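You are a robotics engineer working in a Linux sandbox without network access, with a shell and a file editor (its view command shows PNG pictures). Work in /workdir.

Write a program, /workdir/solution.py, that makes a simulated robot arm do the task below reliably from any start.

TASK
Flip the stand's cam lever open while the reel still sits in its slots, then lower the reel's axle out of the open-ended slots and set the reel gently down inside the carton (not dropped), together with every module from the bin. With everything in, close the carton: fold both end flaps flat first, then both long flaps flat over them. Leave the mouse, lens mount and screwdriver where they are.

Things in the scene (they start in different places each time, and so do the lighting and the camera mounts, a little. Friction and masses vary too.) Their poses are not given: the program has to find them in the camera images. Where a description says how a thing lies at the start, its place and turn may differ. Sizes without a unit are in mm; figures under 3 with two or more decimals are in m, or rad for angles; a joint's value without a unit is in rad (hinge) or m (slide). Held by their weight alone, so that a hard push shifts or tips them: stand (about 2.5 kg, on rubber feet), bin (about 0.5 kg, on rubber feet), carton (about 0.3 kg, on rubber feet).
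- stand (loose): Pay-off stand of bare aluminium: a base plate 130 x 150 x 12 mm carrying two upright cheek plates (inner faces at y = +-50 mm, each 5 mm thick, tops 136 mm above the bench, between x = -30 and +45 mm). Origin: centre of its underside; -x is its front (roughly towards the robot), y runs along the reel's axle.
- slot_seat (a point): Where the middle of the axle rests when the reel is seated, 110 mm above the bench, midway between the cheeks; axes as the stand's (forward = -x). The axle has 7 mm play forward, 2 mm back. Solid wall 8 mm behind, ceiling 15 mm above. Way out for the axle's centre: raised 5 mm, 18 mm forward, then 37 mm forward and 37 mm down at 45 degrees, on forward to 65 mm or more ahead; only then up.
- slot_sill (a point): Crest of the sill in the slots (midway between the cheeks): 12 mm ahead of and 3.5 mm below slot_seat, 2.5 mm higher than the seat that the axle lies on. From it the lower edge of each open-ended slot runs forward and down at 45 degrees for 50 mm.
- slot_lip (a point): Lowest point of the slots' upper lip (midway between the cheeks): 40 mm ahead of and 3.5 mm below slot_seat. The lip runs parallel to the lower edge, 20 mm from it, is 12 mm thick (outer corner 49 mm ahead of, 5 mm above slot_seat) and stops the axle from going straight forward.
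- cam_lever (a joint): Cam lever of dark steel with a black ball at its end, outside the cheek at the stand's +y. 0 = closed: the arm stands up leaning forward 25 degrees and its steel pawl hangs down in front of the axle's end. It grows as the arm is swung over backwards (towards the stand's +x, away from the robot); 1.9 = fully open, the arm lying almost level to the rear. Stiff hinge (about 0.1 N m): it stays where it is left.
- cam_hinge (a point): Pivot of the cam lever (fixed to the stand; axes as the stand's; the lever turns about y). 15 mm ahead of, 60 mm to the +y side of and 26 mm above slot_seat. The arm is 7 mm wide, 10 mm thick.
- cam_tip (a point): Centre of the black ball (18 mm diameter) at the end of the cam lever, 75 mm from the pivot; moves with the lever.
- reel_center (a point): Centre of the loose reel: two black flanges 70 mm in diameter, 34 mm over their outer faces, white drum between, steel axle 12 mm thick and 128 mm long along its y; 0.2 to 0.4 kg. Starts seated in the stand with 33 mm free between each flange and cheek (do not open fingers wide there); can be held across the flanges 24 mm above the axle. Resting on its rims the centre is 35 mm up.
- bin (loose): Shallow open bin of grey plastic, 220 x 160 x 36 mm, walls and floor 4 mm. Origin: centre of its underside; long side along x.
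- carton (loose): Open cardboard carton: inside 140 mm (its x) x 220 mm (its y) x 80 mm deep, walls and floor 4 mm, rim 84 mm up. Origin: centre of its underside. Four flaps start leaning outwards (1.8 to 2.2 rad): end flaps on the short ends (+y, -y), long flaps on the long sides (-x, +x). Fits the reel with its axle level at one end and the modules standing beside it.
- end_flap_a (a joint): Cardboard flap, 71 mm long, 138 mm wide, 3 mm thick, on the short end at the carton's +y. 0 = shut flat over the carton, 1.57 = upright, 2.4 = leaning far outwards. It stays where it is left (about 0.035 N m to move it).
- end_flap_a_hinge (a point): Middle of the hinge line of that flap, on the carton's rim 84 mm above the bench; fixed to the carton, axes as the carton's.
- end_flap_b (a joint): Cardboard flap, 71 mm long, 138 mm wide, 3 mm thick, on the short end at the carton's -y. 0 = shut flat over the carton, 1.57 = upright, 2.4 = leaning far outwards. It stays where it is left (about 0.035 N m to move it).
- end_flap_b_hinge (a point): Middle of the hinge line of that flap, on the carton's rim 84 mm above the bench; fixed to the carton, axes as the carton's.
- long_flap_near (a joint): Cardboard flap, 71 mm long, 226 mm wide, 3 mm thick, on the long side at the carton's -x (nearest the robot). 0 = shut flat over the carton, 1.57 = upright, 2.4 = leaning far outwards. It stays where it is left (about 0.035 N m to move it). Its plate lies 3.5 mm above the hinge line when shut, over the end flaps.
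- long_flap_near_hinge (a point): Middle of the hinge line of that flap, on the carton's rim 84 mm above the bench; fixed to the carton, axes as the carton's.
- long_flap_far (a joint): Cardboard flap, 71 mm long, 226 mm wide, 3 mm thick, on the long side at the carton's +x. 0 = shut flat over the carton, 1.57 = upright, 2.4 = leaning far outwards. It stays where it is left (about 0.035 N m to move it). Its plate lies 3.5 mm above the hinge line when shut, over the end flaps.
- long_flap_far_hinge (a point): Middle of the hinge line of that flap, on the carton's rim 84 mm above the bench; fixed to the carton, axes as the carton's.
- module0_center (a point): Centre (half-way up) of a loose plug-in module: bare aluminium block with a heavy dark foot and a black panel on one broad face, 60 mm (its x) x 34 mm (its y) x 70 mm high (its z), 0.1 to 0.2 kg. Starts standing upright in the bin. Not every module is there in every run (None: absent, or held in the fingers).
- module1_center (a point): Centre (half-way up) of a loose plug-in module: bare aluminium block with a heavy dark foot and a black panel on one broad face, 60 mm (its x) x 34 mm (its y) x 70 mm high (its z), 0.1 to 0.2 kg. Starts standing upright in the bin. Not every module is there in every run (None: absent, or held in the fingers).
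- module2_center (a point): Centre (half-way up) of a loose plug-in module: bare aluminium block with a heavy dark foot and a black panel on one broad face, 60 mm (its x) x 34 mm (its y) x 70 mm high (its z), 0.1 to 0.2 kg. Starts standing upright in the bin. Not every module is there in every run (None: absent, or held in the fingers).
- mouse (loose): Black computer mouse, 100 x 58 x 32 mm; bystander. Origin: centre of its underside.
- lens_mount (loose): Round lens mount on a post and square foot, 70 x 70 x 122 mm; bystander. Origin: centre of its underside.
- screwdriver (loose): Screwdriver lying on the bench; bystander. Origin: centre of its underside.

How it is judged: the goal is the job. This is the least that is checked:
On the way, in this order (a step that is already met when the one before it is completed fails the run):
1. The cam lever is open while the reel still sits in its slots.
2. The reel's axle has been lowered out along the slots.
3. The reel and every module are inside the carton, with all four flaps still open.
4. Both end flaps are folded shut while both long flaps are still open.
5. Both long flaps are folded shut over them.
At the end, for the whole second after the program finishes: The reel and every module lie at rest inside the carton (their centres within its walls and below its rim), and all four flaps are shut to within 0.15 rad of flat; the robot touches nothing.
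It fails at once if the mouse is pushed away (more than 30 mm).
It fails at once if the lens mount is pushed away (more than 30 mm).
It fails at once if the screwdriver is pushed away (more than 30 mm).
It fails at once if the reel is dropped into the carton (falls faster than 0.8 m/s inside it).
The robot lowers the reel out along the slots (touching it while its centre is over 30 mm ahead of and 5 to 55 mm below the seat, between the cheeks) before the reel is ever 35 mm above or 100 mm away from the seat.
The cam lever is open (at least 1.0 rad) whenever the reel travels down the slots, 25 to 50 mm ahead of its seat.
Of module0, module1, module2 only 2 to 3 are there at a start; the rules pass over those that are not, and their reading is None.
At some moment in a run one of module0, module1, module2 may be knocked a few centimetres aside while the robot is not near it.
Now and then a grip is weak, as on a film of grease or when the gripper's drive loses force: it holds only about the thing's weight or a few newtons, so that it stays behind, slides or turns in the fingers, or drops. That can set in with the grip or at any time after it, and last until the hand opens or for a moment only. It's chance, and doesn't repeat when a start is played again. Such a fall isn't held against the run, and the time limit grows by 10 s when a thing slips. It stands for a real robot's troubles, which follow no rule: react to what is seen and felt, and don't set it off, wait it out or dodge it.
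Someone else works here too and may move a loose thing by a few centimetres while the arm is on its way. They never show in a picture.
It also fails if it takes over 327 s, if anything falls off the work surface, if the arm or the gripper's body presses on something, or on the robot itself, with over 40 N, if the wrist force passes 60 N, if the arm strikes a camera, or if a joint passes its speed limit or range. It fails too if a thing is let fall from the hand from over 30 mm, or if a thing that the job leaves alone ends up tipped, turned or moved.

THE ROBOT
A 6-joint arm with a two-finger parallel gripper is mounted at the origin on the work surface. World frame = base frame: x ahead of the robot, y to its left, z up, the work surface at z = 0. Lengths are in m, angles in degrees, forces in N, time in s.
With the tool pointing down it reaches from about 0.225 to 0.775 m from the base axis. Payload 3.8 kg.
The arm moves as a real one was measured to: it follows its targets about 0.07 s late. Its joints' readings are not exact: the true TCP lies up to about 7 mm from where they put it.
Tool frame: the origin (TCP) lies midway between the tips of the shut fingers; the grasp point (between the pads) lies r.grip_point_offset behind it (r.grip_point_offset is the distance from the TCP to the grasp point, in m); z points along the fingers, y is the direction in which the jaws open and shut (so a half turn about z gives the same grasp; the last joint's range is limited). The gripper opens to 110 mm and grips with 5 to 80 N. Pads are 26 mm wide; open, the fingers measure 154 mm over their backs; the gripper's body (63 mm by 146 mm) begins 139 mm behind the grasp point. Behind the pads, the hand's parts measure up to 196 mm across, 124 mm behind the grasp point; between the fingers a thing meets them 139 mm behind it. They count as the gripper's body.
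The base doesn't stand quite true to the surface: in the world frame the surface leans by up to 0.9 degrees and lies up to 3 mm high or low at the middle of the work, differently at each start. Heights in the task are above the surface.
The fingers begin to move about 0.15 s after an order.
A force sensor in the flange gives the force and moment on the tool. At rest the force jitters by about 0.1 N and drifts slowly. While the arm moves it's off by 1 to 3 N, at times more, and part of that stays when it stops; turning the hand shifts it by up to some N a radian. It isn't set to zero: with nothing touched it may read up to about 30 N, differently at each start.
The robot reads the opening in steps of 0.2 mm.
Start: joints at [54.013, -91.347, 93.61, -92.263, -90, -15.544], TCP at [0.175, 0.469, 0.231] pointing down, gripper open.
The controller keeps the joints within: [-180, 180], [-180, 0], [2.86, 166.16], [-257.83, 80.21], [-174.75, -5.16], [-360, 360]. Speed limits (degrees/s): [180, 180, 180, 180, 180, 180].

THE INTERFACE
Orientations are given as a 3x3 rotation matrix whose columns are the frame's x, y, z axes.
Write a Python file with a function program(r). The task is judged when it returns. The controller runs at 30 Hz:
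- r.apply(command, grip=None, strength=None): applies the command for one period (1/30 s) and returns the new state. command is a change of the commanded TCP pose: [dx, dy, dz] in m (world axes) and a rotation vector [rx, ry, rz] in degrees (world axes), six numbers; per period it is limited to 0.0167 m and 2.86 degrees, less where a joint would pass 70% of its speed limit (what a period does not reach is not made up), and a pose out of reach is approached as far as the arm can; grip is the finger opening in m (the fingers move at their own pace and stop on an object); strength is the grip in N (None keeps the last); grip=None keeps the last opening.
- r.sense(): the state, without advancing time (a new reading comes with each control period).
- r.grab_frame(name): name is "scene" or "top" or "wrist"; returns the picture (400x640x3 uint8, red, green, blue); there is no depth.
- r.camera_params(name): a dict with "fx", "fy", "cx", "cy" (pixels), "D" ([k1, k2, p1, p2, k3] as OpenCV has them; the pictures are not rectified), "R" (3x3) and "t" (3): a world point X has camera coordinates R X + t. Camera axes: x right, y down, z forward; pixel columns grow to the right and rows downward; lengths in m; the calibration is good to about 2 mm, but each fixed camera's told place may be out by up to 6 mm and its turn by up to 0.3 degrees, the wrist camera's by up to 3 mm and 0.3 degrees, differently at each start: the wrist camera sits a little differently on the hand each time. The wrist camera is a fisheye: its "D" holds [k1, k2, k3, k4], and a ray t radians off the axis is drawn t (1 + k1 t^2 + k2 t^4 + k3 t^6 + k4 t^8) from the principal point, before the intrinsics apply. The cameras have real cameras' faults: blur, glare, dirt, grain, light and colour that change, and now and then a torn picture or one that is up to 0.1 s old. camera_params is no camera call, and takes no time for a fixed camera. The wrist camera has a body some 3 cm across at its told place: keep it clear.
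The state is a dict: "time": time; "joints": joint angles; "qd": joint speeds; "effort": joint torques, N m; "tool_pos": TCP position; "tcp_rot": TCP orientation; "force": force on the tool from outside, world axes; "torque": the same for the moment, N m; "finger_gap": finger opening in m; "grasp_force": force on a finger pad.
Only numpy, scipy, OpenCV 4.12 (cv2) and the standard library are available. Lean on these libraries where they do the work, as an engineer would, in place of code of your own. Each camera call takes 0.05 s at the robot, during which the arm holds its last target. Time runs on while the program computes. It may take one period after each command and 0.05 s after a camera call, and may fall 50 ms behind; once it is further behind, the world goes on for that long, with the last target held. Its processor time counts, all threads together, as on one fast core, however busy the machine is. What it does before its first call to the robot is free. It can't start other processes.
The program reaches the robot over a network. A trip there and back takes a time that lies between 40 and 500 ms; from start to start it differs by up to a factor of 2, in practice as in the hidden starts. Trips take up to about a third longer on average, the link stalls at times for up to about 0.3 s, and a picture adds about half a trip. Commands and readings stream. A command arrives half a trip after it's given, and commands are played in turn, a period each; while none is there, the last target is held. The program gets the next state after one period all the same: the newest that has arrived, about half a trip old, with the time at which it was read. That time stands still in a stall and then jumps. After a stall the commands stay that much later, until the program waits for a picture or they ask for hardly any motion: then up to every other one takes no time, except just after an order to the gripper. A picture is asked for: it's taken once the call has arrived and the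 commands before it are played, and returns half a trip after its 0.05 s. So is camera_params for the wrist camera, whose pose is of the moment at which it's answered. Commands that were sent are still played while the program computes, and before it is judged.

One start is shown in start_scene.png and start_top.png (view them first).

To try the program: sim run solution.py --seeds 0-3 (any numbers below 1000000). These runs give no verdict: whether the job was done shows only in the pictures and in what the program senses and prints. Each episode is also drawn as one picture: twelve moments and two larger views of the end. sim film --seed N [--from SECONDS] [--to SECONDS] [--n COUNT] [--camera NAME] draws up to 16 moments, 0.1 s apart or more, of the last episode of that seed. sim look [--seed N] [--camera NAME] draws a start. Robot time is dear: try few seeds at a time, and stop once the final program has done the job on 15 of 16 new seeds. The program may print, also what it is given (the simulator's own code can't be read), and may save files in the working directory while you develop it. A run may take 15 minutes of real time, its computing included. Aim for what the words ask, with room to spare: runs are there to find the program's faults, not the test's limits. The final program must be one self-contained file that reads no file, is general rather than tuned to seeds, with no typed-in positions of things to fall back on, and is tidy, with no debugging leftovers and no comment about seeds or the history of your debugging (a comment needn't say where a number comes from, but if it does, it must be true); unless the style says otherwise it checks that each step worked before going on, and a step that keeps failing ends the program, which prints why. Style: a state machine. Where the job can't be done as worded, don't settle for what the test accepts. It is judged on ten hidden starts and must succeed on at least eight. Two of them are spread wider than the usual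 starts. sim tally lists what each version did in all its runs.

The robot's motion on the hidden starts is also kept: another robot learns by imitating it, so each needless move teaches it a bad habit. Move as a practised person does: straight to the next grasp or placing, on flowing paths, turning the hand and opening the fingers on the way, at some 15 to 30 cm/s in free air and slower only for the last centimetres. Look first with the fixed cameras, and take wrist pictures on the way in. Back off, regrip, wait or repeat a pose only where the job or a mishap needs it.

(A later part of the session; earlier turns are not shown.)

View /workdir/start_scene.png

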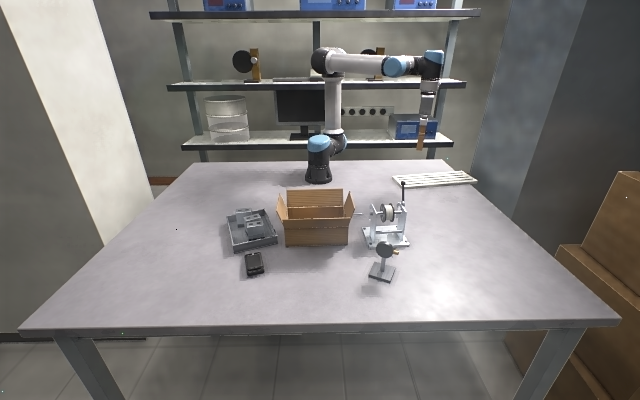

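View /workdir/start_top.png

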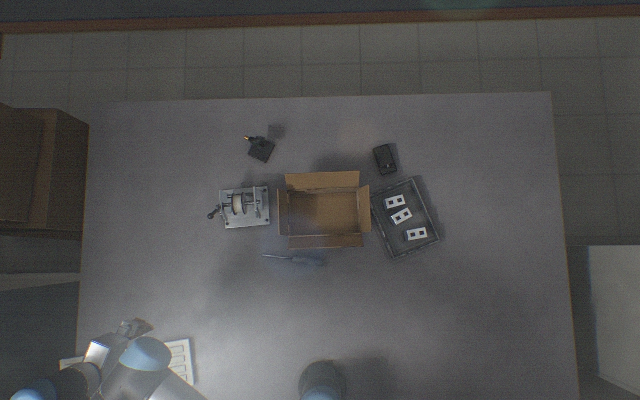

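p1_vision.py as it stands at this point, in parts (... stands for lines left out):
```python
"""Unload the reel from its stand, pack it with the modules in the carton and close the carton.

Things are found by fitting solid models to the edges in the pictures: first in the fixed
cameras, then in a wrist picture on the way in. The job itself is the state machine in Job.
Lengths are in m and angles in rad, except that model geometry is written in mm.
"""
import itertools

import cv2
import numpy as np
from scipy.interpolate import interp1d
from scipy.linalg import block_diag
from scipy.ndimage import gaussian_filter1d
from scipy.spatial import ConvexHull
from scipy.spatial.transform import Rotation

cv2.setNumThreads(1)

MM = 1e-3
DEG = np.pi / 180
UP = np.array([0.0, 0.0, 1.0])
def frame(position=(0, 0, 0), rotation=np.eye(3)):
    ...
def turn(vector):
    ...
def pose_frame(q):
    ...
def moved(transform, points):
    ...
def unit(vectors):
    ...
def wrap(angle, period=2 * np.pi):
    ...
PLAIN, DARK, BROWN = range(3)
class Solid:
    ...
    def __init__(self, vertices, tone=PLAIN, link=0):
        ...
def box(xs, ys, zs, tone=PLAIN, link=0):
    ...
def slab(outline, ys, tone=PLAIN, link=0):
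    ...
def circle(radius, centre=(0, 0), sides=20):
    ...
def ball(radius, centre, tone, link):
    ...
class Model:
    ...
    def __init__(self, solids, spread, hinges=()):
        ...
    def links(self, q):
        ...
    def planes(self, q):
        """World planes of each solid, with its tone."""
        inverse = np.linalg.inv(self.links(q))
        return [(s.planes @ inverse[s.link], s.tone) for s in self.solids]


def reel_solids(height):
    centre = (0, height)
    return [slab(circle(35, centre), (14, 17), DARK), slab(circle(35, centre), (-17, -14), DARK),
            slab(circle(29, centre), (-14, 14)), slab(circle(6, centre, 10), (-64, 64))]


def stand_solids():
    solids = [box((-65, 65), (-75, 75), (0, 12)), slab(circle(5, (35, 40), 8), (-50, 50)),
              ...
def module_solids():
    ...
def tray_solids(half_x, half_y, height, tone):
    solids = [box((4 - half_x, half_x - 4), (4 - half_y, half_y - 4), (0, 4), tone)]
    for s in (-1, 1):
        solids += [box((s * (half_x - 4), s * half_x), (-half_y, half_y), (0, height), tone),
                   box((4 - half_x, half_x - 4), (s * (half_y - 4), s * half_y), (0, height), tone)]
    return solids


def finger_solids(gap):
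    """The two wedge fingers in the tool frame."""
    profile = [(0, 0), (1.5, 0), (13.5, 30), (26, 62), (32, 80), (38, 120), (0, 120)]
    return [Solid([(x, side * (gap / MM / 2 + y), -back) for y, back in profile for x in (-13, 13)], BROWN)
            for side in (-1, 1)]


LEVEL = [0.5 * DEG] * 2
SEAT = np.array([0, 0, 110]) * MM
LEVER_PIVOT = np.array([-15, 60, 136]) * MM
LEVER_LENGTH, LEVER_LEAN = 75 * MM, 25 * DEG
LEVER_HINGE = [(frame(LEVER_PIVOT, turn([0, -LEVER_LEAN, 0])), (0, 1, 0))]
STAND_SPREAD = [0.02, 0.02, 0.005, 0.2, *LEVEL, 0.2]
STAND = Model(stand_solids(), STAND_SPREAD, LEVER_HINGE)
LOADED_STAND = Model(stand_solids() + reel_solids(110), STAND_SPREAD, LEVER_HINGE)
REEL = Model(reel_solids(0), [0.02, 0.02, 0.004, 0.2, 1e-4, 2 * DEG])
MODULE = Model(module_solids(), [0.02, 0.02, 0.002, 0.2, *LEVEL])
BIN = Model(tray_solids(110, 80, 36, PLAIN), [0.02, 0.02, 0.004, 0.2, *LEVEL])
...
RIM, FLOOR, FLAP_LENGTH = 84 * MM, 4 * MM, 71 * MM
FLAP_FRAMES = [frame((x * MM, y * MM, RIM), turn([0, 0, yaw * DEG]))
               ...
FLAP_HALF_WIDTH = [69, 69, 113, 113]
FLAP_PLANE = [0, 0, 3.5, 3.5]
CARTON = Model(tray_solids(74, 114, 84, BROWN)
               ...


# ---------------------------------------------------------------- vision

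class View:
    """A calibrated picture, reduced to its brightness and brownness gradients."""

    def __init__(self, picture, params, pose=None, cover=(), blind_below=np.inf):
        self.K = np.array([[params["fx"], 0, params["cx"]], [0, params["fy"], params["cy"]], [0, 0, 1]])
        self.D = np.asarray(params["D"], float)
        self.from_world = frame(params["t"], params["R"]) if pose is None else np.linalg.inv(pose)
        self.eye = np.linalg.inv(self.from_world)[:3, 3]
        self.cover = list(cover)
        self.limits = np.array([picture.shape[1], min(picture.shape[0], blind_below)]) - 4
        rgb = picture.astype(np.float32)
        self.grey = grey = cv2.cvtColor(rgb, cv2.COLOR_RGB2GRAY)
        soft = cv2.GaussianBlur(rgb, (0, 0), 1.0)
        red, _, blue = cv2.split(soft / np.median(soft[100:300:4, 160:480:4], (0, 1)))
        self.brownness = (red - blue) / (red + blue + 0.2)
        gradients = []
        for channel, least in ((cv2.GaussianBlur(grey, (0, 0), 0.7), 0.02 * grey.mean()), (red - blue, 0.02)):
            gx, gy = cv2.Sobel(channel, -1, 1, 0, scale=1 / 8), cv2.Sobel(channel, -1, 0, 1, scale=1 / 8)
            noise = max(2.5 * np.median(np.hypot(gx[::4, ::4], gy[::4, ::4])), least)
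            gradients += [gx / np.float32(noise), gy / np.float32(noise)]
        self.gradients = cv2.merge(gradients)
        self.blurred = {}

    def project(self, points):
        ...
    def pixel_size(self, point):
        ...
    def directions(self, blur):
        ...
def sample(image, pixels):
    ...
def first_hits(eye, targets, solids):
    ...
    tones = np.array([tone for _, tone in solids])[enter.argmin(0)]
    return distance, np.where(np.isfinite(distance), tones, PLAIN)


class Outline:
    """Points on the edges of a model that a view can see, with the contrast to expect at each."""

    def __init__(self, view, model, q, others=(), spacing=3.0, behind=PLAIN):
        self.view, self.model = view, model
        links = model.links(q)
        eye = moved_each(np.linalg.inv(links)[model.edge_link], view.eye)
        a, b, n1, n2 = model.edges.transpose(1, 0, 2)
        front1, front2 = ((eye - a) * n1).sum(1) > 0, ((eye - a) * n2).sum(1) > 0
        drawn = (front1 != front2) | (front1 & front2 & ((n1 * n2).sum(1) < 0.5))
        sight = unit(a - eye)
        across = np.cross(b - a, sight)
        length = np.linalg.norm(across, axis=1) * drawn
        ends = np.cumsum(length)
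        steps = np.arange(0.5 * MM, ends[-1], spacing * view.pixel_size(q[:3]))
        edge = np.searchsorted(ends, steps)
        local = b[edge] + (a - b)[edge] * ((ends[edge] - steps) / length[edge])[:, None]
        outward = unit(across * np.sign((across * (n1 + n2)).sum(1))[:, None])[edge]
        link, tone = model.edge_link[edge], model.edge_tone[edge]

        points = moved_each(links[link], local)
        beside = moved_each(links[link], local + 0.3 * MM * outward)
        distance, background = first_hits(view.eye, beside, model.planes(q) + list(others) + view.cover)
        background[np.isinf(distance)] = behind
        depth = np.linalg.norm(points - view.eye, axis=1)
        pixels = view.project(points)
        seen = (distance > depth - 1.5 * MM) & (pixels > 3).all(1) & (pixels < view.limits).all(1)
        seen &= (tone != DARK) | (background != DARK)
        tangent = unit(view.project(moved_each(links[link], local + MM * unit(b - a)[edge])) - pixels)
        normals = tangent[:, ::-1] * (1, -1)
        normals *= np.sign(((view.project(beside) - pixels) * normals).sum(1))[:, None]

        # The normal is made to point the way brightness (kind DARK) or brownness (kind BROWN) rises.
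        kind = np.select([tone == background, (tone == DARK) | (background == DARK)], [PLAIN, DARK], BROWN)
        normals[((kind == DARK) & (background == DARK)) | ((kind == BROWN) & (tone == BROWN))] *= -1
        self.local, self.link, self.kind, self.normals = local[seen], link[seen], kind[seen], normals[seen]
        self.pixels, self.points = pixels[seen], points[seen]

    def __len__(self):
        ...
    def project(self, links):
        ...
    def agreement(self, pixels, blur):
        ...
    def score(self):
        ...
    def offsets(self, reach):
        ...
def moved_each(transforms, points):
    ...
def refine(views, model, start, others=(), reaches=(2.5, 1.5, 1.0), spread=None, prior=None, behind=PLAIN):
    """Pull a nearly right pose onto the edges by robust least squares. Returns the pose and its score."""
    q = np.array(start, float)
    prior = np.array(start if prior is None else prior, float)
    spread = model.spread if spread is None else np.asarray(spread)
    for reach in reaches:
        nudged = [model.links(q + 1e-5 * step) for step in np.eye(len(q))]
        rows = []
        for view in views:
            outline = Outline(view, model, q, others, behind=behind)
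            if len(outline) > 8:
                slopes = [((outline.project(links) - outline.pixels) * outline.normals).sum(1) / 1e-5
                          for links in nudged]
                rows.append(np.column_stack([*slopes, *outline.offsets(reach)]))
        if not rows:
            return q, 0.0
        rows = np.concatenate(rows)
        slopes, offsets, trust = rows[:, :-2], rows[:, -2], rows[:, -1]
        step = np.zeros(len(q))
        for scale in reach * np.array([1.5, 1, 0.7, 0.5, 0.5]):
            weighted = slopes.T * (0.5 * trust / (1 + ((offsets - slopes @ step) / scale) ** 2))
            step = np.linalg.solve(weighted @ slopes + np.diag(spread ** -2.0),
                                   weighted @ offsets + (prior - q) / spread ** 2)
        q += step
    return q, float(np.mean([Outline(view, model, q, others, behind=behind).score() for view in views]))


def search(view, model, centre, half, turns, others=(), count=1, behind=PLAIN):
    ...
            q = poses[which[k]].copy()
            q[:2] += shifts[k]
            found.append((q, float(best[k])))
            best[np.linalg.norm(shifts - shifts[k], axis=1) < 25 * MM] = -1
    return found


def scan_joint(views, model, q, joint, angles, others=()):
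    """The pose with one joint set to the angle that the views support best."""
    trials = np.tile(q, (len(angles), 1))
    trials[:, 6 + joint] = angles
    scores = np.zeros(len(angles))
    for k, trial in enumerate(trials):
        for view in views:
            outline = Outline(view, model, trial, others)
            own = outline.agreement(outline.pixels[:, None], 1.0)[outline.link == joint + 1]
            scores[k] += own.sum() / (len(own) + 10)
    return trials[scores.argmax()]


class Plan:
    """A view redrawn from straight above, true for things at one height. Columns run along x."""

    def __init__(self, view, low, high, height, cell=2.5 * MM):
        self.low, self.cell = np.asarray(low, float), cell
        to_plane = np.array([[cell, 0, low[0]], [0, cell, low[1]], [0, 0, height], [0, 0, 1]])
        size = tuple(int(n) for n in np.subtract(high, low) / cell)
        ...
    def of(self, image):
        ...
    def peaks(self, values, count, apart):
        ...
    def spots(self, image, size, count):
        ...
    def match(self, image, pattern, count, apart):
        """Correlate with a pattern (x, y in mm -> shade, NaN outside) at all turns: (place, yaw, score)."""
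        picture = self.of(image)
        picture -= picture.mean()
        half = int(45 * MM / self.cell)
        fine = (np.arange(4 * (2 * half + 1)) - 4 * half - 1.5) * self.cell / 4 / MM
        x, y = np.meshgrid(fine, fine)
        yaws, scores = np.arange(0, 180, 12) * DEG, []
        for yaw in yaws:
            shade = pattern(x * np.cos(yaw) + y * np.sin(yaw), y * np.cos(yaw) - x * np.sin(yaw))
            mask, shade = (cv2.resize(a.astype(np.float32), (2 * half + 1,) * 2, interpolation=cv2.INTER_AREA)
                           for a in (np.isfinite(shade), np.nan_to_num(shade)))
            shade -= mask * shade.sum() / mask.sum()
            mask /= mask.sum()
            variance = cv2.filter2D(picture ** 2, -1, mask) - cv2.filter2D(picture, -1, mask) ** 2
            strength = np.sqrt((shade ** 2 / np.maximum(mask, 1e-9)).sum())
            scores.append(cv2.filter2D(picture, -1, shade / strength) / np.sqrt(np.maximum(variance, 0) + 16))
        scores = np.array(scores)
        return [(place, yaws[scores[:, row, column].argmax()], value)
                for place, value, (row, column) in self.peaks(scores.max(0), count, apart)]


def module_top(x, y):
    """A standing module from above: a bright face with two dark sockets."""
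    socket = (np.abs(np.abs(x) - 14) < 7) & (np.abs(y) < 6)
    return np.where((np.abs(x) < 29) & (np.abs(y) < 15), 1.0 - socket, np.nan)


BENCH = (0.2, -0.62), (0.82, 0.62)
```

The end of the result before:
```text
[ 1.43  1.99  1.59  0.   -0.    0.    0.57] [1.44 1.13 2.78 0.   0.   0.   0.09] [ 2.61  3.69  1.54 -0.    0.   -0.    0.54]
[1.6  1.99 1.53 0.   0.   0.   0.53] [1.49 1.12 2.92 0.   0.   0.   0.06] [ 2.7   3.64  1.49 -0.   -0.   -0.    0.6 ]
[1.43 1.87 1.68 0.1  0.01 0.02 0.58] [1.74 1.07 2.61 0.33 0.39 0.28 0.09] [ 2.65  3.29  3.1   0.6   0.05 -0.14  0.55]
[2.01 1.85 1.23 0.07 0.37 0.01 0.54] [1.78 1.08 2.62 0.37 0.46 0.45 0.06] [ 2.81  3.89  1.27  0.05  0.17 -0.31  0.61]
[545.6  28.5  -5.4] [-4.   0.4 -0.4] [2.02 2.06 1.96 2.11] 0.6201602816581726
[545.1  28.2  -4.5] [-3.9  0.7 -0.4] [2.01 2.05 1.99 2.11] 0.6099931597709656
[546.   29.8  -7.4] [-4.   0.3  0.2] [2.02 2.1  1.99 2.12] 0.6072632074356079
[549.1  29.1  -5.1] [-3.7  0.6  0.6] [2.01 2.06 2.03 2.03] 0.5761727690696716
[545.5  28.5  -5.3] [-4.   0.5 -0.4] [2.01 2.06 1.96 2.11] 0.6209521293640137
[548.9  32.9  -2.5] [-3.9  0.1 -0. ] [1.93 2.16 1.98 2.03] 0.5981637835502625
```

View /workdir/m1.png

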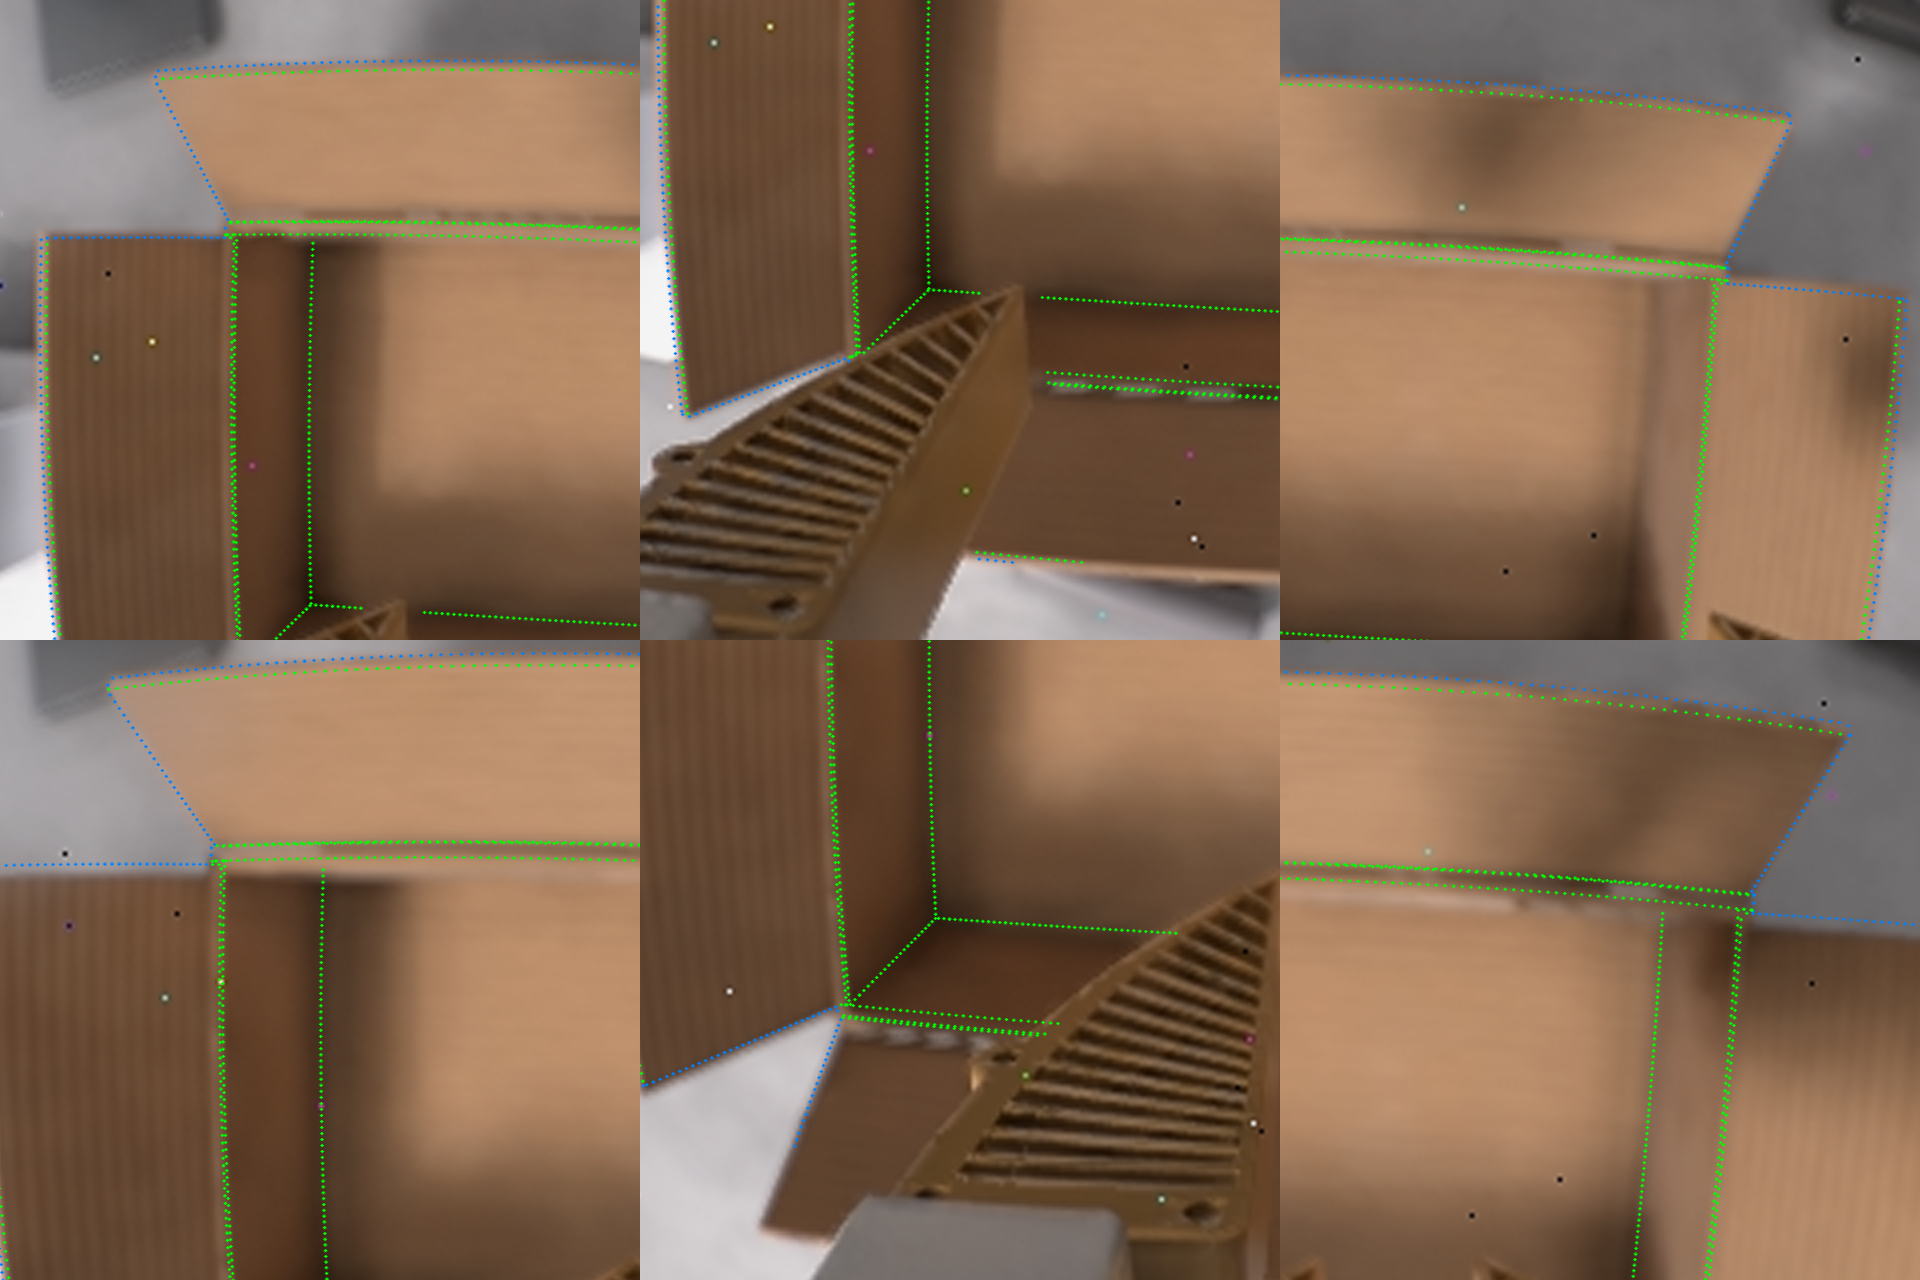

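```bash
cd /workdir; python3 - <<'E'
t=open('p1_vision.py').read()
t=t.replace("cover=(), blind_below=np.inf)","cover=())").replace("np.array([picture.shape[1], min(picture.shape[0], blind_below)]) - 4","np.array(picture.shape[1::-1]) - 4")
i=t.index('def finger_solids');j=t.index('LEVEL =')
t=t[:i]+'''FINGER_BACK, FINGER_THICKNESS, PAD_HALF_WIDTH = [0, 30, 62, 80, 120], [1.5, 13.5, 26, 32, 38], 13


def hand_model(gap):
    """Wedge fingers, their carriages and the body, in the hand frame: at the TCP, z up, jaws along y."""
    inner = gap / MM / 2
    solids = [box((-33, 33), (-100, 100), (156, 190))]
    for side in (-1, 1):
        solids += [Solid([(x, side * (inner + y), z) for z, thickness in zip(FINGER_BACK, FINGER_THICKNESS)
                          for y in (0, thickness) for x in (-PAD_HALF_WIDTH, PAD_HALF_WIDTH)], BROWN),
                   box((-17, 17), (side * (inner + 9), side * (inner + 46)), (118, 156))]
    return Model(solids, [0.003, 0.003, 0.0003, 1e-4, 1e-4, 1e-4])


'''+t[j:]
t=t.replace('''        return [(s.planes @ inverse[s.link], s.tone) for s in self.solids]
''','''        return [(s.planes @ inverse[s.link], s.tone) for s in self.solids]

    def ridges(self, q):
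        """World points along the edges that something coming from above would meet."""
        links = self.links(q)[self.edge_link]
        upper = (self.edges[:, 2:] @ links[:, 2, :3, None]).max((1, 2)) > 0.3
        a, b = (moved_each(links[upper], self.edges[upper, end]) for end in (0, 1))
        counts = np.ceil(np.linalg.norm(b - a, axis=1) / (8 * MM)).astype(int) + 1
        points = np.concatenate([np.linspace(*edge) for edge in zip(a, b, counts)])
        return points[np.unique(points.round(3), axis=0, return_index=True)[1]]
''')
t=t.replace('''                rows.append(np.column_stack([*slopes, *outline.offsets(reach)]))
''','''                offsets, trust = outline.offsets(reach)
                trust[outline.kind == PLAIN] *= 0.1 if reach > 2 and model is CARTON else 0.5
                rows.append(np.column_stack([*slopes, offsets, trust]))
''')
i=t.index('def scan_joint');j=t.index('class Plan')
t=t[:i]+'''def scan_joint(views, model, q, joint, low, high, others=()):
    """The pose with one joint set to the angle between low and high that the views support best."""
    stretches = np.array_split(np.arange(low, high, 0.025), np.ceil((high - low) / 0.3))
    trials, scores = [], []
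    for angles in stretches:
        poses = np.tile(q, (len(angles), 1))
        poses[:, 6 + joint] = angles
        score = -0.02 * np.abs(angles - q[6 + joint])
        for view in views:
            outline = Outline(view, model, poses[len(poses) // 2], others, link=joint + 1)
            if len(outline):
                pixels = np.stack([outline.project(model.links(pose)) for pose in poses], 1)
                weights = np.where(outline.kind == PLAIN, 0.5, 1.0)
                score += weights @ outline.agreement(pixels, 1.0) / (weights.sum() + 10)
        trials += list(poses)
        scores += list(score)
    return trials[np.argmax(scores)]


'''+t[j:]
t=t.replace("spacing=3.0, behind=PLAIN):","spacing=3.0, behind=PLAIN, link=None):")
t=t.replace("        sight = unit(a - eye)\n","        if link is not None:\n            drawn &= model.edge_link == link\n        sight = unit(a - eye)\n")
t=t.replace("steps = np.arange(0.5 * MM, ends[-1], spacing * view.pixel_size(q[:3]))","steps = np.arange(0.1 * MM, ends[-1], spacing * view.pixel_size(q[:3]))")
t=t.replace("half = int(45 * MM / self.cell)","half = int(34 * MM / self.cell)")
t=t.replace("from scipy.interpolate import interp1d\nfrom scipy.linalg import block_diag\nfrom scipy.ndimage import gaussian_filter1d\n","from scipy.interpolate import interp1d\nfrom scipy.ndimage import convolve1d\n")
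t=t.replace("import itertools\n","import itertools\nfrom collections import Counter, deque\n")
t=t.replace("\n\nBENCH = (0.2, -0.62), (0.82, 0.62)\n","")
open('p1_vision.py','w').write(t)
E
cat > p2_arm.py <<'E'


# ---------------------------------------------------------------- motion

PERIOD = 1 / 30
FAST, NEAR, SLOW, TOUCH = 0.26, 0.12, 0.06, 0.012
TURN_RATE = 65 * DEG
TOOL_DOWN = np.diag([-1.0, 1.0, -1.0])


class Slip(Exception):
    """The thing in the fingers is gone."""


class Bump(Exception):
    """The hand met something that it should not have."""


class Stuck(Exception):
    """The job cannot go on."""


def hand_pose(position, yaw, lean=0.0):
    return np.array([*position, yaw, lean, 0.0])


class Arm:
    """Streams smooth paths of the hand's pose and watches the wrist force and the grip."""

    def __init__(self, robot):
        self.robot = robot
        self.state = robot.sense()
        self.pose = self.measured()
        self.forces = deque([self.state["force"]], maxlen=12)
        self.held_width = None

    def measured(self):
        angles = Rotation.from_matrix(self.state["tcp_rot"] @ TOOL_DOWN).as_euler("ZYX")
        return np.r_[self.state["tool_pos"], angles]

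    def step(self, pose, **gripper):
        rotation = Rotation.from_matrix(pose_frame(pose)[:3, :3] @ pose_frame(self.pose)[:3, :3].T)
        self.state = self.robot.apply(np.r_[pose[:3] - self.pose[:3], rotation.as_rotvec(degrees=True)], **gripper)
        self.pose = pose
        self.forces.append(self.state["force"])

    def hold(self, seconds):
        for _ in range(round(seconds / PERIOD)):
            self.step(self.pose)

    def has_slipped(self):
        return self.held_width is not None and self.state["finger_gap"] < self.held_width - 7 * MM

    def trajectory(self, path, blend):
        """Poses, one per period, through (pose, speed) waypoints, with corners and speed changes rounded."""
        poses = np.array([self.pose] + [pose for pose, _ in path])
        change = np.diff(poses, axis=0)
        spans = np.maximum(np.linalg.norm(change[:, :3], axis=1) / [speed for _, speed in path],
                           np.linalg.norm(change[:, 3:], axis=1) / TURN_RATE)
        times = np.r_[0, np.cumsum(spans + 1e-6)]
        ticks = np.arange(-blend / 2, times[-1] + blend / 2 + PERIOD, PERIOD)
        window = np.hanning(2 * round(blend / PERIOD / 2) + 1)
        return convolve1d(interp1d(times, poses, axis=0)(ticks.clip(0, times[-1])),
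                          window / window.sum(), axis=0, mode="nearest")[1:]

    def follow(self, path, blend=0.5, limit=18.0, grip=None, grip_after=0.0, until=None):
        """Run a path. Returns True if `until` ended it early; raises Slip or Bump on a mishap.

        `grip` is ordered once the hand has travelled `grip_after` from where it started.
        """
        start, rest = self.pose, np.mean(self.forces, 0)
        for pose in self.trajectory(path, blend):
            velocity = pose - self.pose
            if grip is not None and np.linalg.norm(pose[:3] - start[:3]) >= grip_after:
                self.step(pose, grip=grip)
                grip = None
            else:
                self.step(pose)
            if until is not None and until():
                return True
            if self.has_slipped():
                for share in np.linspace(1, 0, 8)[1:]:
                    self.step(self.pose + share * velocity)
                raise Slip()
            force = self.state["force"] - rest
            if np.linalg.norm(force) > limit:
                self.back_to(self.measured() + np.r_[2 * MM * unit(force), 0, 0, 0])
                raise Bump(f"{np.linalg.norm(force):.0f} N at the wrist")
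        return False

    def back_to(self, pose):
        for way in self.trajectory([(pose, NEAR)], 0.14):
            self.step(way)

    def felt(self):
        """A sudden upward push, as on touching down."""
        rise = np.array(self.forces)[:, 2]
        return rise[-2:].min() - np.median(rise[:-2]) > 3.0

    def touch_down(self, path, overrun, **options):
        """Run a path and creep on downwards until something is felt. Returns whether it was."""
        end = path[-1][0] - np.r_[overrun * UP, 0, 0, 0]
        touched = self.follow(path + [(end, TOUCH)], until=self.felt, **options)
        for _ in range(7):
            if not touched:
                self.step(self.pose)
                touched = self.felt()
        if touched:
            self.back_to(self.measured())
        return touched

    def work_fingers(self, opening, strength=None):
        """Open or shut the fingers and wait until they have stopped. Returns the gap."""
        start = self.state["finger_gap"]
        gaps = deque(maxlen=3)
        self.step(self.pose, grip=opening, strength=strength)
        for _ in range(round(1.5 / PERIOD)):
            self.step(self.pose)
            gaps.append(self.state["finger_gap"])
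            if len(gaps) == 3 and abs(gaps[-1] - start) > 2 * MM and np.ptp(gaps) < 0.7 * MM:
                break
        return gaps[-1]

    def grasp(self, width, strength):
        """Shut the fingers; True if they now hold something of about this width."""
        gap = self.work_fingers(0.0, strength)
        self.held_width = gap if abs(gap - width) < 5 * MM else None
        return self.held_width is not None

    def release(self, opening):
        self.held_width = None
        self.work_fingers(opening)


def clearance(hands, opening, points, load=()):
    """Least room, for each of several hand poses, between the points and the hand as it comes straight down.

    `load` lists what the hand carries as (half length, half width, lowest height) about its own axis.
    """
    hands, points = np.asarray(hands, np.float32), points.astype(np.float32)
    dx, dy = (points[:, axis] - hands[:, axis, None] for axis in (0, 1))
    cos, sin = np.cos(hands[:, 3, None]), np.sin(hands[:, 3, None])
    along, across = np.abs(dx * cos + dy * sin), np.abs(dy * cos - dx * sin)
    height = points[:, 2] - hands[0, 2]
    half_length = np.where(height > 115 * MM, 33 * MM, PAD_HALF_WIDTH * MM)
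    half_width = opening / 2 + np.interp(height / MM, FINGER_BACK + [125], FINGER_THICKNESS + [46]) * MM
    room = np.inf
    for length, width, lowest in [(half_length, half_width, 0.0), *load]:
        beside = np.maximum(along - np.float32(length), across - np.float32(width))
        room = np.minimum(room, np.maximum(beside, np.where(height < lowest, 2 * (lowest - height), -1)).min(1))
    return room
E
cat > p3_job.py <<'E'


# ---------------------------------------------------------------- the job

BENCH = (0.2, -0.62), (0.82, 0.62)
FLAP_NAMES = ["end flap a", "end flap b", "near long flap", "far long flap"]
OVER_LEVER, OVER_FLAPS = 232 * MM, 172 * MM
MAX_TRIES = 4


def raised(pose, height):
    return np.r_[pose[:2], height, pose[3:]]


def relative(base, pose):
    """A level pose as seen from another."""
    return np.r_[moved(np.linalg.inv(pose_frame(base)), pose[:3]), pose[3] - base[3], pose[4:]]


def absolute(base, pose):
    return np.r_[moved(pose_frame(base), pose[:3]), pose[3] + base[3], pose[4:]]


def planes_of(things):
    return [solid for model, q in things for solid in model.planes(q)]


def ridges_of(things):
    return np.concatenate([model.ridges(q) for model, q in things])


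def standing_modules(view, centre, half, bench, others):
    """Poses of the modules that stand within `half` of a place, on a floor just above the bench."""
    plan = Plan(view, centre[:2] - half, centre[:2] + half, bench + FLOOR + 70 * MM)
    found = []
    for place, yaw, likeness in plan.match(view.grey, module_top, 4, 30 * MM):
        if likeness > 0.62:
            q, score = refine([view], MODULE, [*place, bench + FLOOR + 35 * MM, yaw, 0, 0], others,
                              reaches=(2, 1.2, 1) if len(view.D) == 4 else (1,))
            if likeness + 0.5 * score > 0.92:
                found.append(q)
    return found


class Job:
    """A state machine: each state is a method that checks its own work and returns the next state."""

    def __init__(self, robot):
        self.robot, self.arm = robot, Arm(robot)
        self.tries = Counter()
        self.stand = self.carton = self.bin = None
        self.modules = []       # poses of the modules still to pack
        self.packed = []        # (model, pose relative to the carton)
        self.load = None        # (model, pose relative to the hand)
        self.fixed = {name: robot.camera_params(name) for name in ("top", "scene")}
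        self.wrist = robot.camera_params("wrist")
        self.mount = np.linalg.inv(frame(self.wrist["t"], self.wrist["R"]) @ pose_frame(self.arm.pose))

    def run(self):
        state = self.survey
        while state is not None:
            print(f"{self.arm.state['time']:6.1f} s  {state.__name__}")
            try:
                state = state()
            except Slip:
                self.count("keeping hold of things", 6)
                state = self.find_dropped
            except Bump as bump:
                self.count(f"moving without a collision ({state.__name__}: {bump})")

    def count(self, what, allowed=MAX_TRIES):
        """Note a failure, and give up when the same one keeps coming."""
        key = what.split(" (")[0]
        self.tries[key] += 1
        print(f"          trouble {what}")
        if self.tries[key] >= allowed:
            raise Stuck(f"failed {self.tries[key]} times at {what}")

    # ------------------------------------------------------------ looking

    def fixed_view(self, name, frames=1):
        return View(np.mean([self.robot.grab_frame(name) for _ in range(frames)], 0), self.fixed[name])

    def wrist_view(self):
        self.arm.hold(0.1)
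        picture = self.robot.grab_frame("wrist")
        self.arm.state = self.robot.sense()
        hand = self.arm.pose = self.arm.measured()
        cover = hand_model(self.arm.state["finger_gap"]).planes(hand)
        return View(picture, self.wrist, pose_frame(hand) @ self.mount, cover)

    def calibrate_wrist(self):
        """Correct the camera's place on the hand by where it sees the fingers."""
        view = View(self.robot.grab_frame("wrist"), self.wrist, self.mount)
        fingers = hand_model(self.arm.state["finger_gap"])
        fingers = Model([s for s in fingers.solids if s.tone == BROWN], fingers.spread)
        shift, score = refine([view], fingers, np.zeros(6), reaches=(4, 2.5, 1.5, 1))
        if score > 0.2:
            self.mount[:3, 3] -= shift[:3]

    def track(self, view, model, q, others=(), half=50 * MM, least=0.25):
        """Find a thing again near where it was; None if it is not to be seen there."""
        best, best_score = None, least
        for guess, _ in search(view, model, q, half, np.array([-12, -6, 0, 6, 12]) * DEG, others):
            if np.linalg.norm(guess[:2] - q[:2]) > 20 * MM:
                guess = search(view, model, guess, 12 * MM, np.array([-8, -4, 0, 4, 8]) * DEG, others)[0][0]
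            fit, score = refine([view], model, guess, others, reaches=(4, 2.5, 1.5, 1))
            if score > best_score:
                best, best_score = fit, score
        return best

    def see_carton(self, view, flaps=()):
        """Update the carton and the given flaps from a wrist view; False if it is not to be seen."""
        others = planes_of(self.carried() + self.contents())
        carton = self.track(view, CARTON, self.carton, others)
        if carton is None:
            return False
        for flap, low, high in flaps:
            carton = scan_joint([view], CARTON, carton, flap, low, high, others)
        self.carton = refine([view], CARTON, carton, others, reaches=(2.5, 1))[0] if flaps else carton
        return True

    def see_contents(self, view):
        """Update the things in the carton. Returns how many of them were seen."""
        seen = 0
        for k, (model, q) in enumerate(self.contents()):
            rest = [thing for n, thing in enumerate(self.contents()) if n != k]
            others = planes_of(rest + self.carried() + [(CARTON, self.carton)])
            found = self.track(view, model, q, others, 40 * MM if model is REEL else 10 * MM, 0.35)
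            if found is not None:
                self.packed[k] = model, relative(self.carton, found)
                seen += 1
        return seen

    def contents(self):
        return [(model, absolute(self.carton, q)) for model, q in self.packed]

    def carried(self):
        return [(self.load[0], absolute(self.arm.pose, self.load[1]))] if self.load else []

    # ------------------------------------------------------------ moving

    def way_to(self, pose, height):
        """Waypoints up to a safe height, across with the hand turning, and on to the pose."""
        here = self.arm.pose
        path = [(raised(here, min(here[2] + 15 * MM, height)), NEAR), (raised(here, height), FAST)] if here[2] < height else []
        if pose[2] < height:
            path.append((raised(pose, height), FAST))
        return path + [(pose, FAST)]

    def way_down(self, pose, clear):
        """Waypoints from a look to a grasp: in line by the height `clear`, then straight down."""
        return [(raised(pose, min(clear, self.arm.pose[2])), FAST), (raised(pose, pose[2] + 15 * MM), NEAR), (pose, SLOW)]

    # ------------------------------------------------------------ states

    def survey(self):
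        """Find the carton, the stand, the bin and the modules with the fixed cameras."""
        top, scene = self.fixed_view("top", 2), self.fixed_view("scene")
        plan = Plan(top, *BENCH, 60 * MM)
        brownest = plan.spots(top.brownness, 0.2, 1)[0]
        carton = search(top, CARTON, [*brownest, 0, 0, 0, 0, 2, 2, 2, 2], 70 * MM, np.arange(-21, 22, 7) * DEG)[0][0]
        for flap in range(4):
            carton = scan_joint([top], CARTON, carton, flap, 1.7, 2.4)
        self.carton, carton_score = refine([top, scene], CARTON, carton)
        bench, others = self.carton[2], CARTON.planes(self.carton)

        edges = np.minimum(np.linalg.norm(top.gradients[..., :2], axis=2), 4)
        spots = [p for p in plan.spots(edges, 0.12, 8) if np.linalg.norm(p - self.carton[:2]) > 0.15]

        def best(model, joints, turns, places):
            guesses = [g for p in places for g in search(top, model, [*p, bench, 0, 0, 0, *joints], 60 * MM, turns * DEG)]
            return refine([top, scene], model, max(guesses, key=lambda g: g[1])[0], others)

        self.stand, stand_score = best(LOADED_STAND, [0.08], np.arange(-24, 25, 8), spots)
        spots = [p for p in spots if np.linalg.norm(p - self.stand[:2]) > 0.15]
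        self.bin, bin_score = best(BIN, [], np.arange(-42, 43, 7), spots[:3])
        self.modules = standing_modules(top, self.bin, 0.14, bench, others)
        if carton_score < 0.35 or stand_score < 0.2 or bin_score < 0.25 or not self.modules:
            self.count("finding the carton, the stand and the bin with its modules")
            return self.survey
        self.calibrate_wrist()
        return self.open_lever

    def ball_grasp(self, angle):
        """The hand pose that pinches the lever's ball when the lever is at this angle."""
        ball_centre = LEVER_PIVOT + LEVER_LENGTH * np.array([np.sin(angle - LEVER_LEAN), 0, np.cos(angle - LEVER_LEAN)])
        return hand_pose(moved(pose_frame(self.stand), ball_centre) - 10 * MM * UP, self.stand[3])

    def open_lever(self):
        """Pinch the ball and swing the lever over; the next state's look shows whether it is open."""
        height = self.stand[2] + OVER_LEVER
        look = hand_pose(moved(pose_frame(self.stand), np.array([-70, 45, 0]) * MM), self.stand[3])
        self.arm.follow(self.way_to(raised(look, height), height), grip=50 * MM)
        view = self.wrist_view()
        stand = self.track(view, LOADED_STAND, self.stand)
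        if stand is None:
            self.count("seeing the stand")
            return self.survey
        stand = scan_joint([view], LOADED_STAND, stand, 0, -0.1, 2.0)
        self.stand = refine([view], LOADED_STAND, stand, reaches=(1.5, 1))[0]

        pinch = self.ball_grasp(self.stand[6])
        self.arm.follow([(raised(pinch, pinch[2] + 28 * MM), NEAR), (pinch, NEAR)], blend=0.4, limit=10)
        if self.arm.grasp(18 * MM, 10):
            self.arm.held_width = None
            self.arm.follow([(self.ball_grasp(a), 0.1) for a in np.linspace(self.stand[6], 1.84, 16)], blend=0.3, limit=14)
            self.stand[6] = 1.84
        self.arm.release(32 * MM)
        return self.take_reel

    def take_reel(self):
        """Check the lever, grip the reel across its flanges and lower its axle out along the slots."""
        seat = moved(pose_frame(self.stand), SEAT)
        height = self.stand[2] + (OVER_FLAPS + 5 * MM if self.stand[6] > 1.7 else OVER_LEVER)
        self.arm.follow(self.way_to(hand_pose([*seat[:2], height], self.stand[3]), height), grip=52 * MM, grip_after=25 * MM)
        view = self.wrist_view()
        stand = self.track(view, LOADED_STAND, self.stand)
        if stand is None:
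            self.count("seeing the stand")
            return self.take_reel
        self.stand = scan_joint([view], LOADED_STAND, stand, 0, -0.1, 2.0)
        if self.stand[6] < 1.5:
            self.count("opening the lever")
            return self.open_lever
        seat = np.r_[moved(pose_frame(self.stand), SEAT), self.stand[3], 0, 0]
        reel, score = refine([view], REEL, seat, STAND.planes(self.stand), reaches=(4, 2, 1),
                             spread=[0.004, 0.004, 0.0005, 0.01, 1e-4, 0.005])
        if score < 0.2:
            self.count("seeing the reel in its seat")
            return self.take_reel

        grasp = hand_pose(reel[:3] + 11 * MM * UP, self.stand[3])
        self.arm.follow(self.way_down(grasp, reel[2] + 45 * MM), blend=0.4, limit=10)
        if not self.arm.grasp(34 * MM, 30):
            self.arm.release(52 * MM)
            self.count("gripping the reel")
            return self.take_reel
        self.load = REEL, np.array([0, 0, -11 * MM, 0, 0, 0])
        axes = pose_frame(self.stand)[:3, :3]
        ahead = (axes.T @ (reel[:3] - seat[:3]))[0]
        way_out = [(0, 5.5, 0.03), (17.5, 5.5, 0.05), (55, -32, SLOW), (72, -32, SLOW)]
        self.arm.follow([(hand_pose(grasp[:3] + axes @ [min(-f * MM - ahead, 0), 0, z * MM], grasp[3]), speed)
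                         for f, z, speed in way_out], blend=0.2, limit=16)
        return self.stow

    def choose_place(self):
        """Where to let go in the carton, as a hand pose relative to it: clear of everything, leaving room."""
        model, held = self.load
        corners = [moved(pose_frame(held), solid.vertices) for solid in model.solids]
        load = [(*np.abs(c[:, :2]).max(0), c[:, 2].min()) for c in corners if np.ptp(c[:, 2]) > 10 * MM]
        height = FLOOR - min(c[:, 2].min() for c in corners)
        points = ridges_of([(CARTON, np.r_[np.zeros(6), self.carton[6:]])] + self.packed)
        points = points[points[:, 2] > 2 * FLOOR]
        reel_end = np.sign(relative(self.carton, self.stand[:6])[1])
        yaw = self.arm.pose[3] - self.carton[3]
        if model is REEL:
            yaws, wanted, pull = [55 * DEG, -55 * DEG], 11 * MM, np.array([0, reel_end])
        else:
            many = len(self.packed) + len(self.modules) >= 3
            yaws, wanted, pull = [0, np.copysign(90 * DEG, yaw)], (8.5 if many else 14) * MM, np.array([0.7, -reel_end])

        def best(xs, ys, turns):
            hands = np.array([(x, y, height, a, 0, 0) for x in xs for y in ys for a in turns])
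            room = clearance(hands, self.arm.held_width + 8 * MM, points, load)
            merit = 20 * np.minimum(room, wanted) + 0.1 * room + hands[:, :2] @ pull - 0.03 * np.abs(hands[:, 3] - yaw * (model is REEL))
            return hands[merit.argmax()], room[merit.argmax()]

        coarse, _ = best(np.arange(-48, 49, 4) * MM, np.arange(-84, 85, 8) * MM, yaws)
        fine = np.arange(-6, 7, 1) * MM
        return best(coarse[0] + fine, coarse[1] + fine, [coarse[3]])

    def stow(self):
        """Carry the load over the carton, look, and set it down by feel."""
        place, _ = self.choose_place()
        height = self.carton[2] + OVER_FLAPS + place[2]
        self.arm.follow(self.way_to(raised(absolute(self.carton, place), height), height))
        view = self.wrist_view()
        if not self.see_carton(view):
            self.count("seeing the carton")
            return self.stow
        self.see_contents(view)
        place, room = self.choose_place()
        if room < 0:
            raise Stuck("there is no room left in the carton")
        target = absolute(self.carton, place)
        path = [(raised(target, height - 25 * MM), FAST), (raised(target, target[2] + 70 * MM), FAST),
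                (raised(target, target[2] + 22 * MM), NEAR), (raised(target, target[2] + 3 * MM), SLOW)]
        self.arm.touch_down(path, 12 * MM, blend=0.4)
        model, pose = self.carried()[0]
        self.arm.release(self.arm.held_width + 8 * MM)
        self.packed.append((model, relative(self.carton, pose)))
        self.load = None
        return self.take_module if self.modules else self.check_contents

    def choose_grasp(self):
        """The module to take next and how: (its index, hand pose, width)."""
        options = []
        for k, q in enumerate(self.modules):
            rest = [(MODULE, other) for n, other in enumerate(self.modules) if n != k]
            points = ridges_of(rest + [(CARTON, self.carton), (BIN, self.bin), (STAND, self.stand)])
            for quarter, width, length in ((90 * DEG, 60 * MM, 34 * MM), (0, 34 * MM, 60 * MM)):
                yaw = self.carton[3] + wrap(q[3] + quarter - self.carton[3], np.pi)
                hand = hand_pose(q[:3] + 6 * MM * UP, yaw)
                room = clearance([hand], width + 14 * MM, points)[0]
                merit = min(room, 4 * MM) + 4 * MM * (width > length) - 0.01 * q[0] - 0.001 * abs(yaw - self.carton[3])
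                options.append((merit, k, hand, width, room))
        return max(options, key=lambda option: option[0])[1:]

    def take_module(self):
        """Look into the bin on the way in, and grip the module that is freest."""
        _, hand, width, _ = self.choose_grasp()
        height = self.carton[2] + OVER_FLAPS
        self.arm.follow(self.way_to(raised(hand, height), height), grip=width + 14 * MM, grip_after=0.13)
        view = self.wrist_view()
        others = planes_of([(CARTON, self.carton)])
        bin_ = self.track(view, BIN, self.bin, others + planes_of([(MODULE, q) for q in self.modules]))
        self.bin = self.bin if bin_ is None else bin_
        seen = standing_modules(view, self.bin, 0.14, self.bin[2], others)
        if not seen:
            self.count("seeing a module in the bin")
            return self.take_module
        unseen = sorted(self.modules, key=lambda q: -min(np.linalg.norm(q[:2] - s[:2]) for s in seen))
        unseen = unseen[:max(len(self.modules) - len(seen), 0)]
        self.modules = seen + unseen
        k, hand, width, room = self.choose_grasp()
        if k >= len(seen):
            self.count("seeing a module in the bin")
            return self.take_module
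        self.arm.follow(self.way_down(hand, hand[2] + 100 * MM), blend=0.4, limit=10, grip=width + 14 * MM)
        if not self.arm.grasp(width, 20):
            self.arm.release(width + 14 * MM)
            self.count("gripping a module")
            return self.take_module
        self.load = MODULE, relative(hand, self.modules.pop(k))
        return self.stow

    def look_over_carton(self, flaps):
        height = self.carton[2] + OVER_FLAPS + 10 * MM
        look = absolute(self.carton, np.array([-45 * MM, 0, 0, 0, 0, 0]))
        self.arm.follow(self.way_to(raised(look, height), height), grip=0.0, grip_after=70 * MM)
        view = self.wrist_view()
        if not self.see_carton(view, flaps):
            self.count("seeing the carton")
            return None
        return view

    def check_contents(self):
        view = self.look_over_carton([(flap, 1.3, 2.45) for flap in range(4)])
        if view is None:
            return self.check_contents
        print("seen", self.see_contents(view), "of", len(self.packed))
        return self.close_end_flaps

    def fold(self, flap):
        """Come down behind a flap with shut fingers, sweep it over its hinge and press it flat."""
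        hinge = pose_frame(self.carton) @ FLAP_FRAMES[flap]
        long_flap = flap >= 2
        top = (FLAP_PLANE[flap] + 1.5) * MM
        overlap, radius = 13 * MM, 56 * MM
        lead = (PAD_HALF_WIDTH if long_flap else 2) * MM
        taper = 0.0 if long_flap else 0.4 * overlap

        def at(inward, up):
            return hand_pose(moved(hinge, [0, inward - lead, up]), self.carton[3])

        def behind(angle, r):
            return r * np.cos(angle) - top * np.sin(angle), r * np.sin(angle) + top * np.cos(angle)

        start = max(self.carton[6 + flap], np.pi / 2)
        inward, up = behind(start, FLAP_LENGTH)
        entry = at(inward - taper - 9 * MM, up - overlap)
        path = self.way_to(raised(entry, entry[2] + 25 * MM), self.carton[2] + OVER_FLAPS) + [(entry, NEAR)]
        for angle in np.arange(start, np.pi / 2, -0.15):
            inward, up = behind(angle, FLAP_LENGTH)
            path.append((at(inward - taper, up - overlap), NEAR))
        path += [(at(*behind(angle, radius)), NEAR) for angle in np.linspace(1.4, 0.35, 8)]
        path.append((at(*behind(0.05, radius)), SLOW))
        return self.arm.touch_down(path, 10 * MM, blend=0.3, limit=14)

    def fold_pair(self, flaps):
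        def distance(flap):
            return np.linalg.norm(moved(pose_frame(self.carton), FLAP_FRAMES[flap][:3, 3]) - self.arm.pose[:3])

        for flap in sorted(flaps, key=distance):
            if self.carton[6 + flap] > 0.1:
                if self.fold(flap):
                    self.carton[6 + flap] = 0.0

    def close_end_flaps(self):
        self.fold_pair((0, 1))
        return self.close_long_flaps

    def close_long_flaps(self):
        self.look_over_carton([(flap, 0, 2.45) for flap in range(4)])
        self.fold_pair((2, 3))
        return self.finish

    def finish(self):
        self.look_over_carton([(flap, 0, 2.45) for flap in (2, 3)])
        return None

    def find_dropped(self):
        raise Stuck("dropped")


def program(r):
    try:
        Job(r).run()
        print("Done: the carton is packed and closed.")
    except Stuck as reason:
        print(f"Stopped: {reason}")
E
cat > p4_dbg.py <<'E'


import pickle as _pk, traceback as _tb, time as _tm
_program = program
_LOG = dict(steps=[], pics=[], fits=[], marks=[])
class _R:
    def __init__(s, r): s.r = r; s.grip_point_offset = r.grip_point_offset
    def sense(s): return s.r.sense()
    def camera_params(s, n): return s.r.camera_params(n)
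    def apply(s, c, **k):
        st = s.r.apply(c, **k); _LOG['steps'].append((np.array(c), k, st)); return st
    def grab_frame(s, n): return s.r.grab_frame(n)
_vi = View.__init__
def _vinit(self, picture, params, pose=None, cover=()):
    _vi(self, picture, params, pose, cover); self.n = len(_LOG['pics'])
    _LOG['pics'].append((np.uint8(picture), params, pose, list(cover), _LOG['steps'][-1][2]['time'] if _LOG['steps'] else 0))
View.__init__ = _vinit
_rf = refine
def refine(views, model, start, *a, **k):
    q, s = _rf(views, model, start, *a, **k)
    name = [n for n, m in globals().items() if m is model]
    _LOG['fits'].append((views[0].n, name[0] if name else None, q.copy(), s)); return q, s
_td = Arm.touch_down
def _touch(self, path, *a, **k):
    n = len(_LOG['steps']); res = _td(self, path, *a, **k)
    F = np.array([s[2]['force'][2] for s in _LOG['steps'][-25:]])
    _LOG['marks'].append(('touch', len(_LOG['steps']), path[-1][0].copy()))
    print(f"            touch {res} dz {(self.pose[2]-path[-1][0][2])*1e3:.1f} F {F.max()-np.median(F[:8]):.1f}"); return res
Arm.touch_down = _touch
def program(r):
    n = '%d' % (abs(r.camera_params('top')['t'][0]) * 1e9 % 1e6); print('ID', n)
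    try: _program(_R(r))
    except Exception: print(_tb.format_exc())
    finally: _pk.dump(_LOG, open(f'data/r{n}.pkl', 'wb'))
E
cat > go.sh <<'E'
#!/bin/bash
cd /workdir; cat p1_vision.py p2_arm.py p3_job.py > solution.py; cat solution.py p4_dbg.py $2 > dev.py
sim run dev.py --seeds $1 > o.txt; python3 - <<'P'
import re,os
t=open('o.txt').read()
for b in re.split(r'(?m)^(?=seed \d+:)',t):
    m=re.match(r'seed (\d+):.*?ID (\d+)',b,re.S)
    if m and os.path.exists(f'data/r{m[2]}.pkl'): os.rename(f'data/r{m[2]}.pkl',f'data/run{m[1]}.pkl')
t=re.sub(r'\n\s+([\d.]+) s  (\w+)',r' | \1 \2',t);t=re.sub(r'\n\s+touch',' [touch',t);t=re.sub(r'peaks \(.*?\): ','',t);t=re.sub(r'\n  printed:\n\s+ID \d+','\n ',t)
print(t)
P
E
chmod +x go.sh; time ./go.sh 10
```

```text
seed 10: ran (23.57 s, 1.57 s of it while the program computed)
  {'wrist_N': 1.48, 'joint_speed': 0.23}; upsets: ['module0 knocked at 15.7 s']
  | 0.0 survey | 0.0 open_lever | 6.2 take_reel
              trouble opening the lever | 7.4 open_lever | 11.1 take_reel
              trouble opening the lever | 12.4 open_lever | 16.0 take_reel
              trouble opening the lever | 17.2 open_lever | 20.9 take_reel
              trouble opening the lever
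    Stopped: failed 4 times at opening the lever
seed 10 drawn, picture: /workdir/pics/film_44_10.png
1 run


real	0m41.760s
user	0m0.089s
sys	0m0.040s
```

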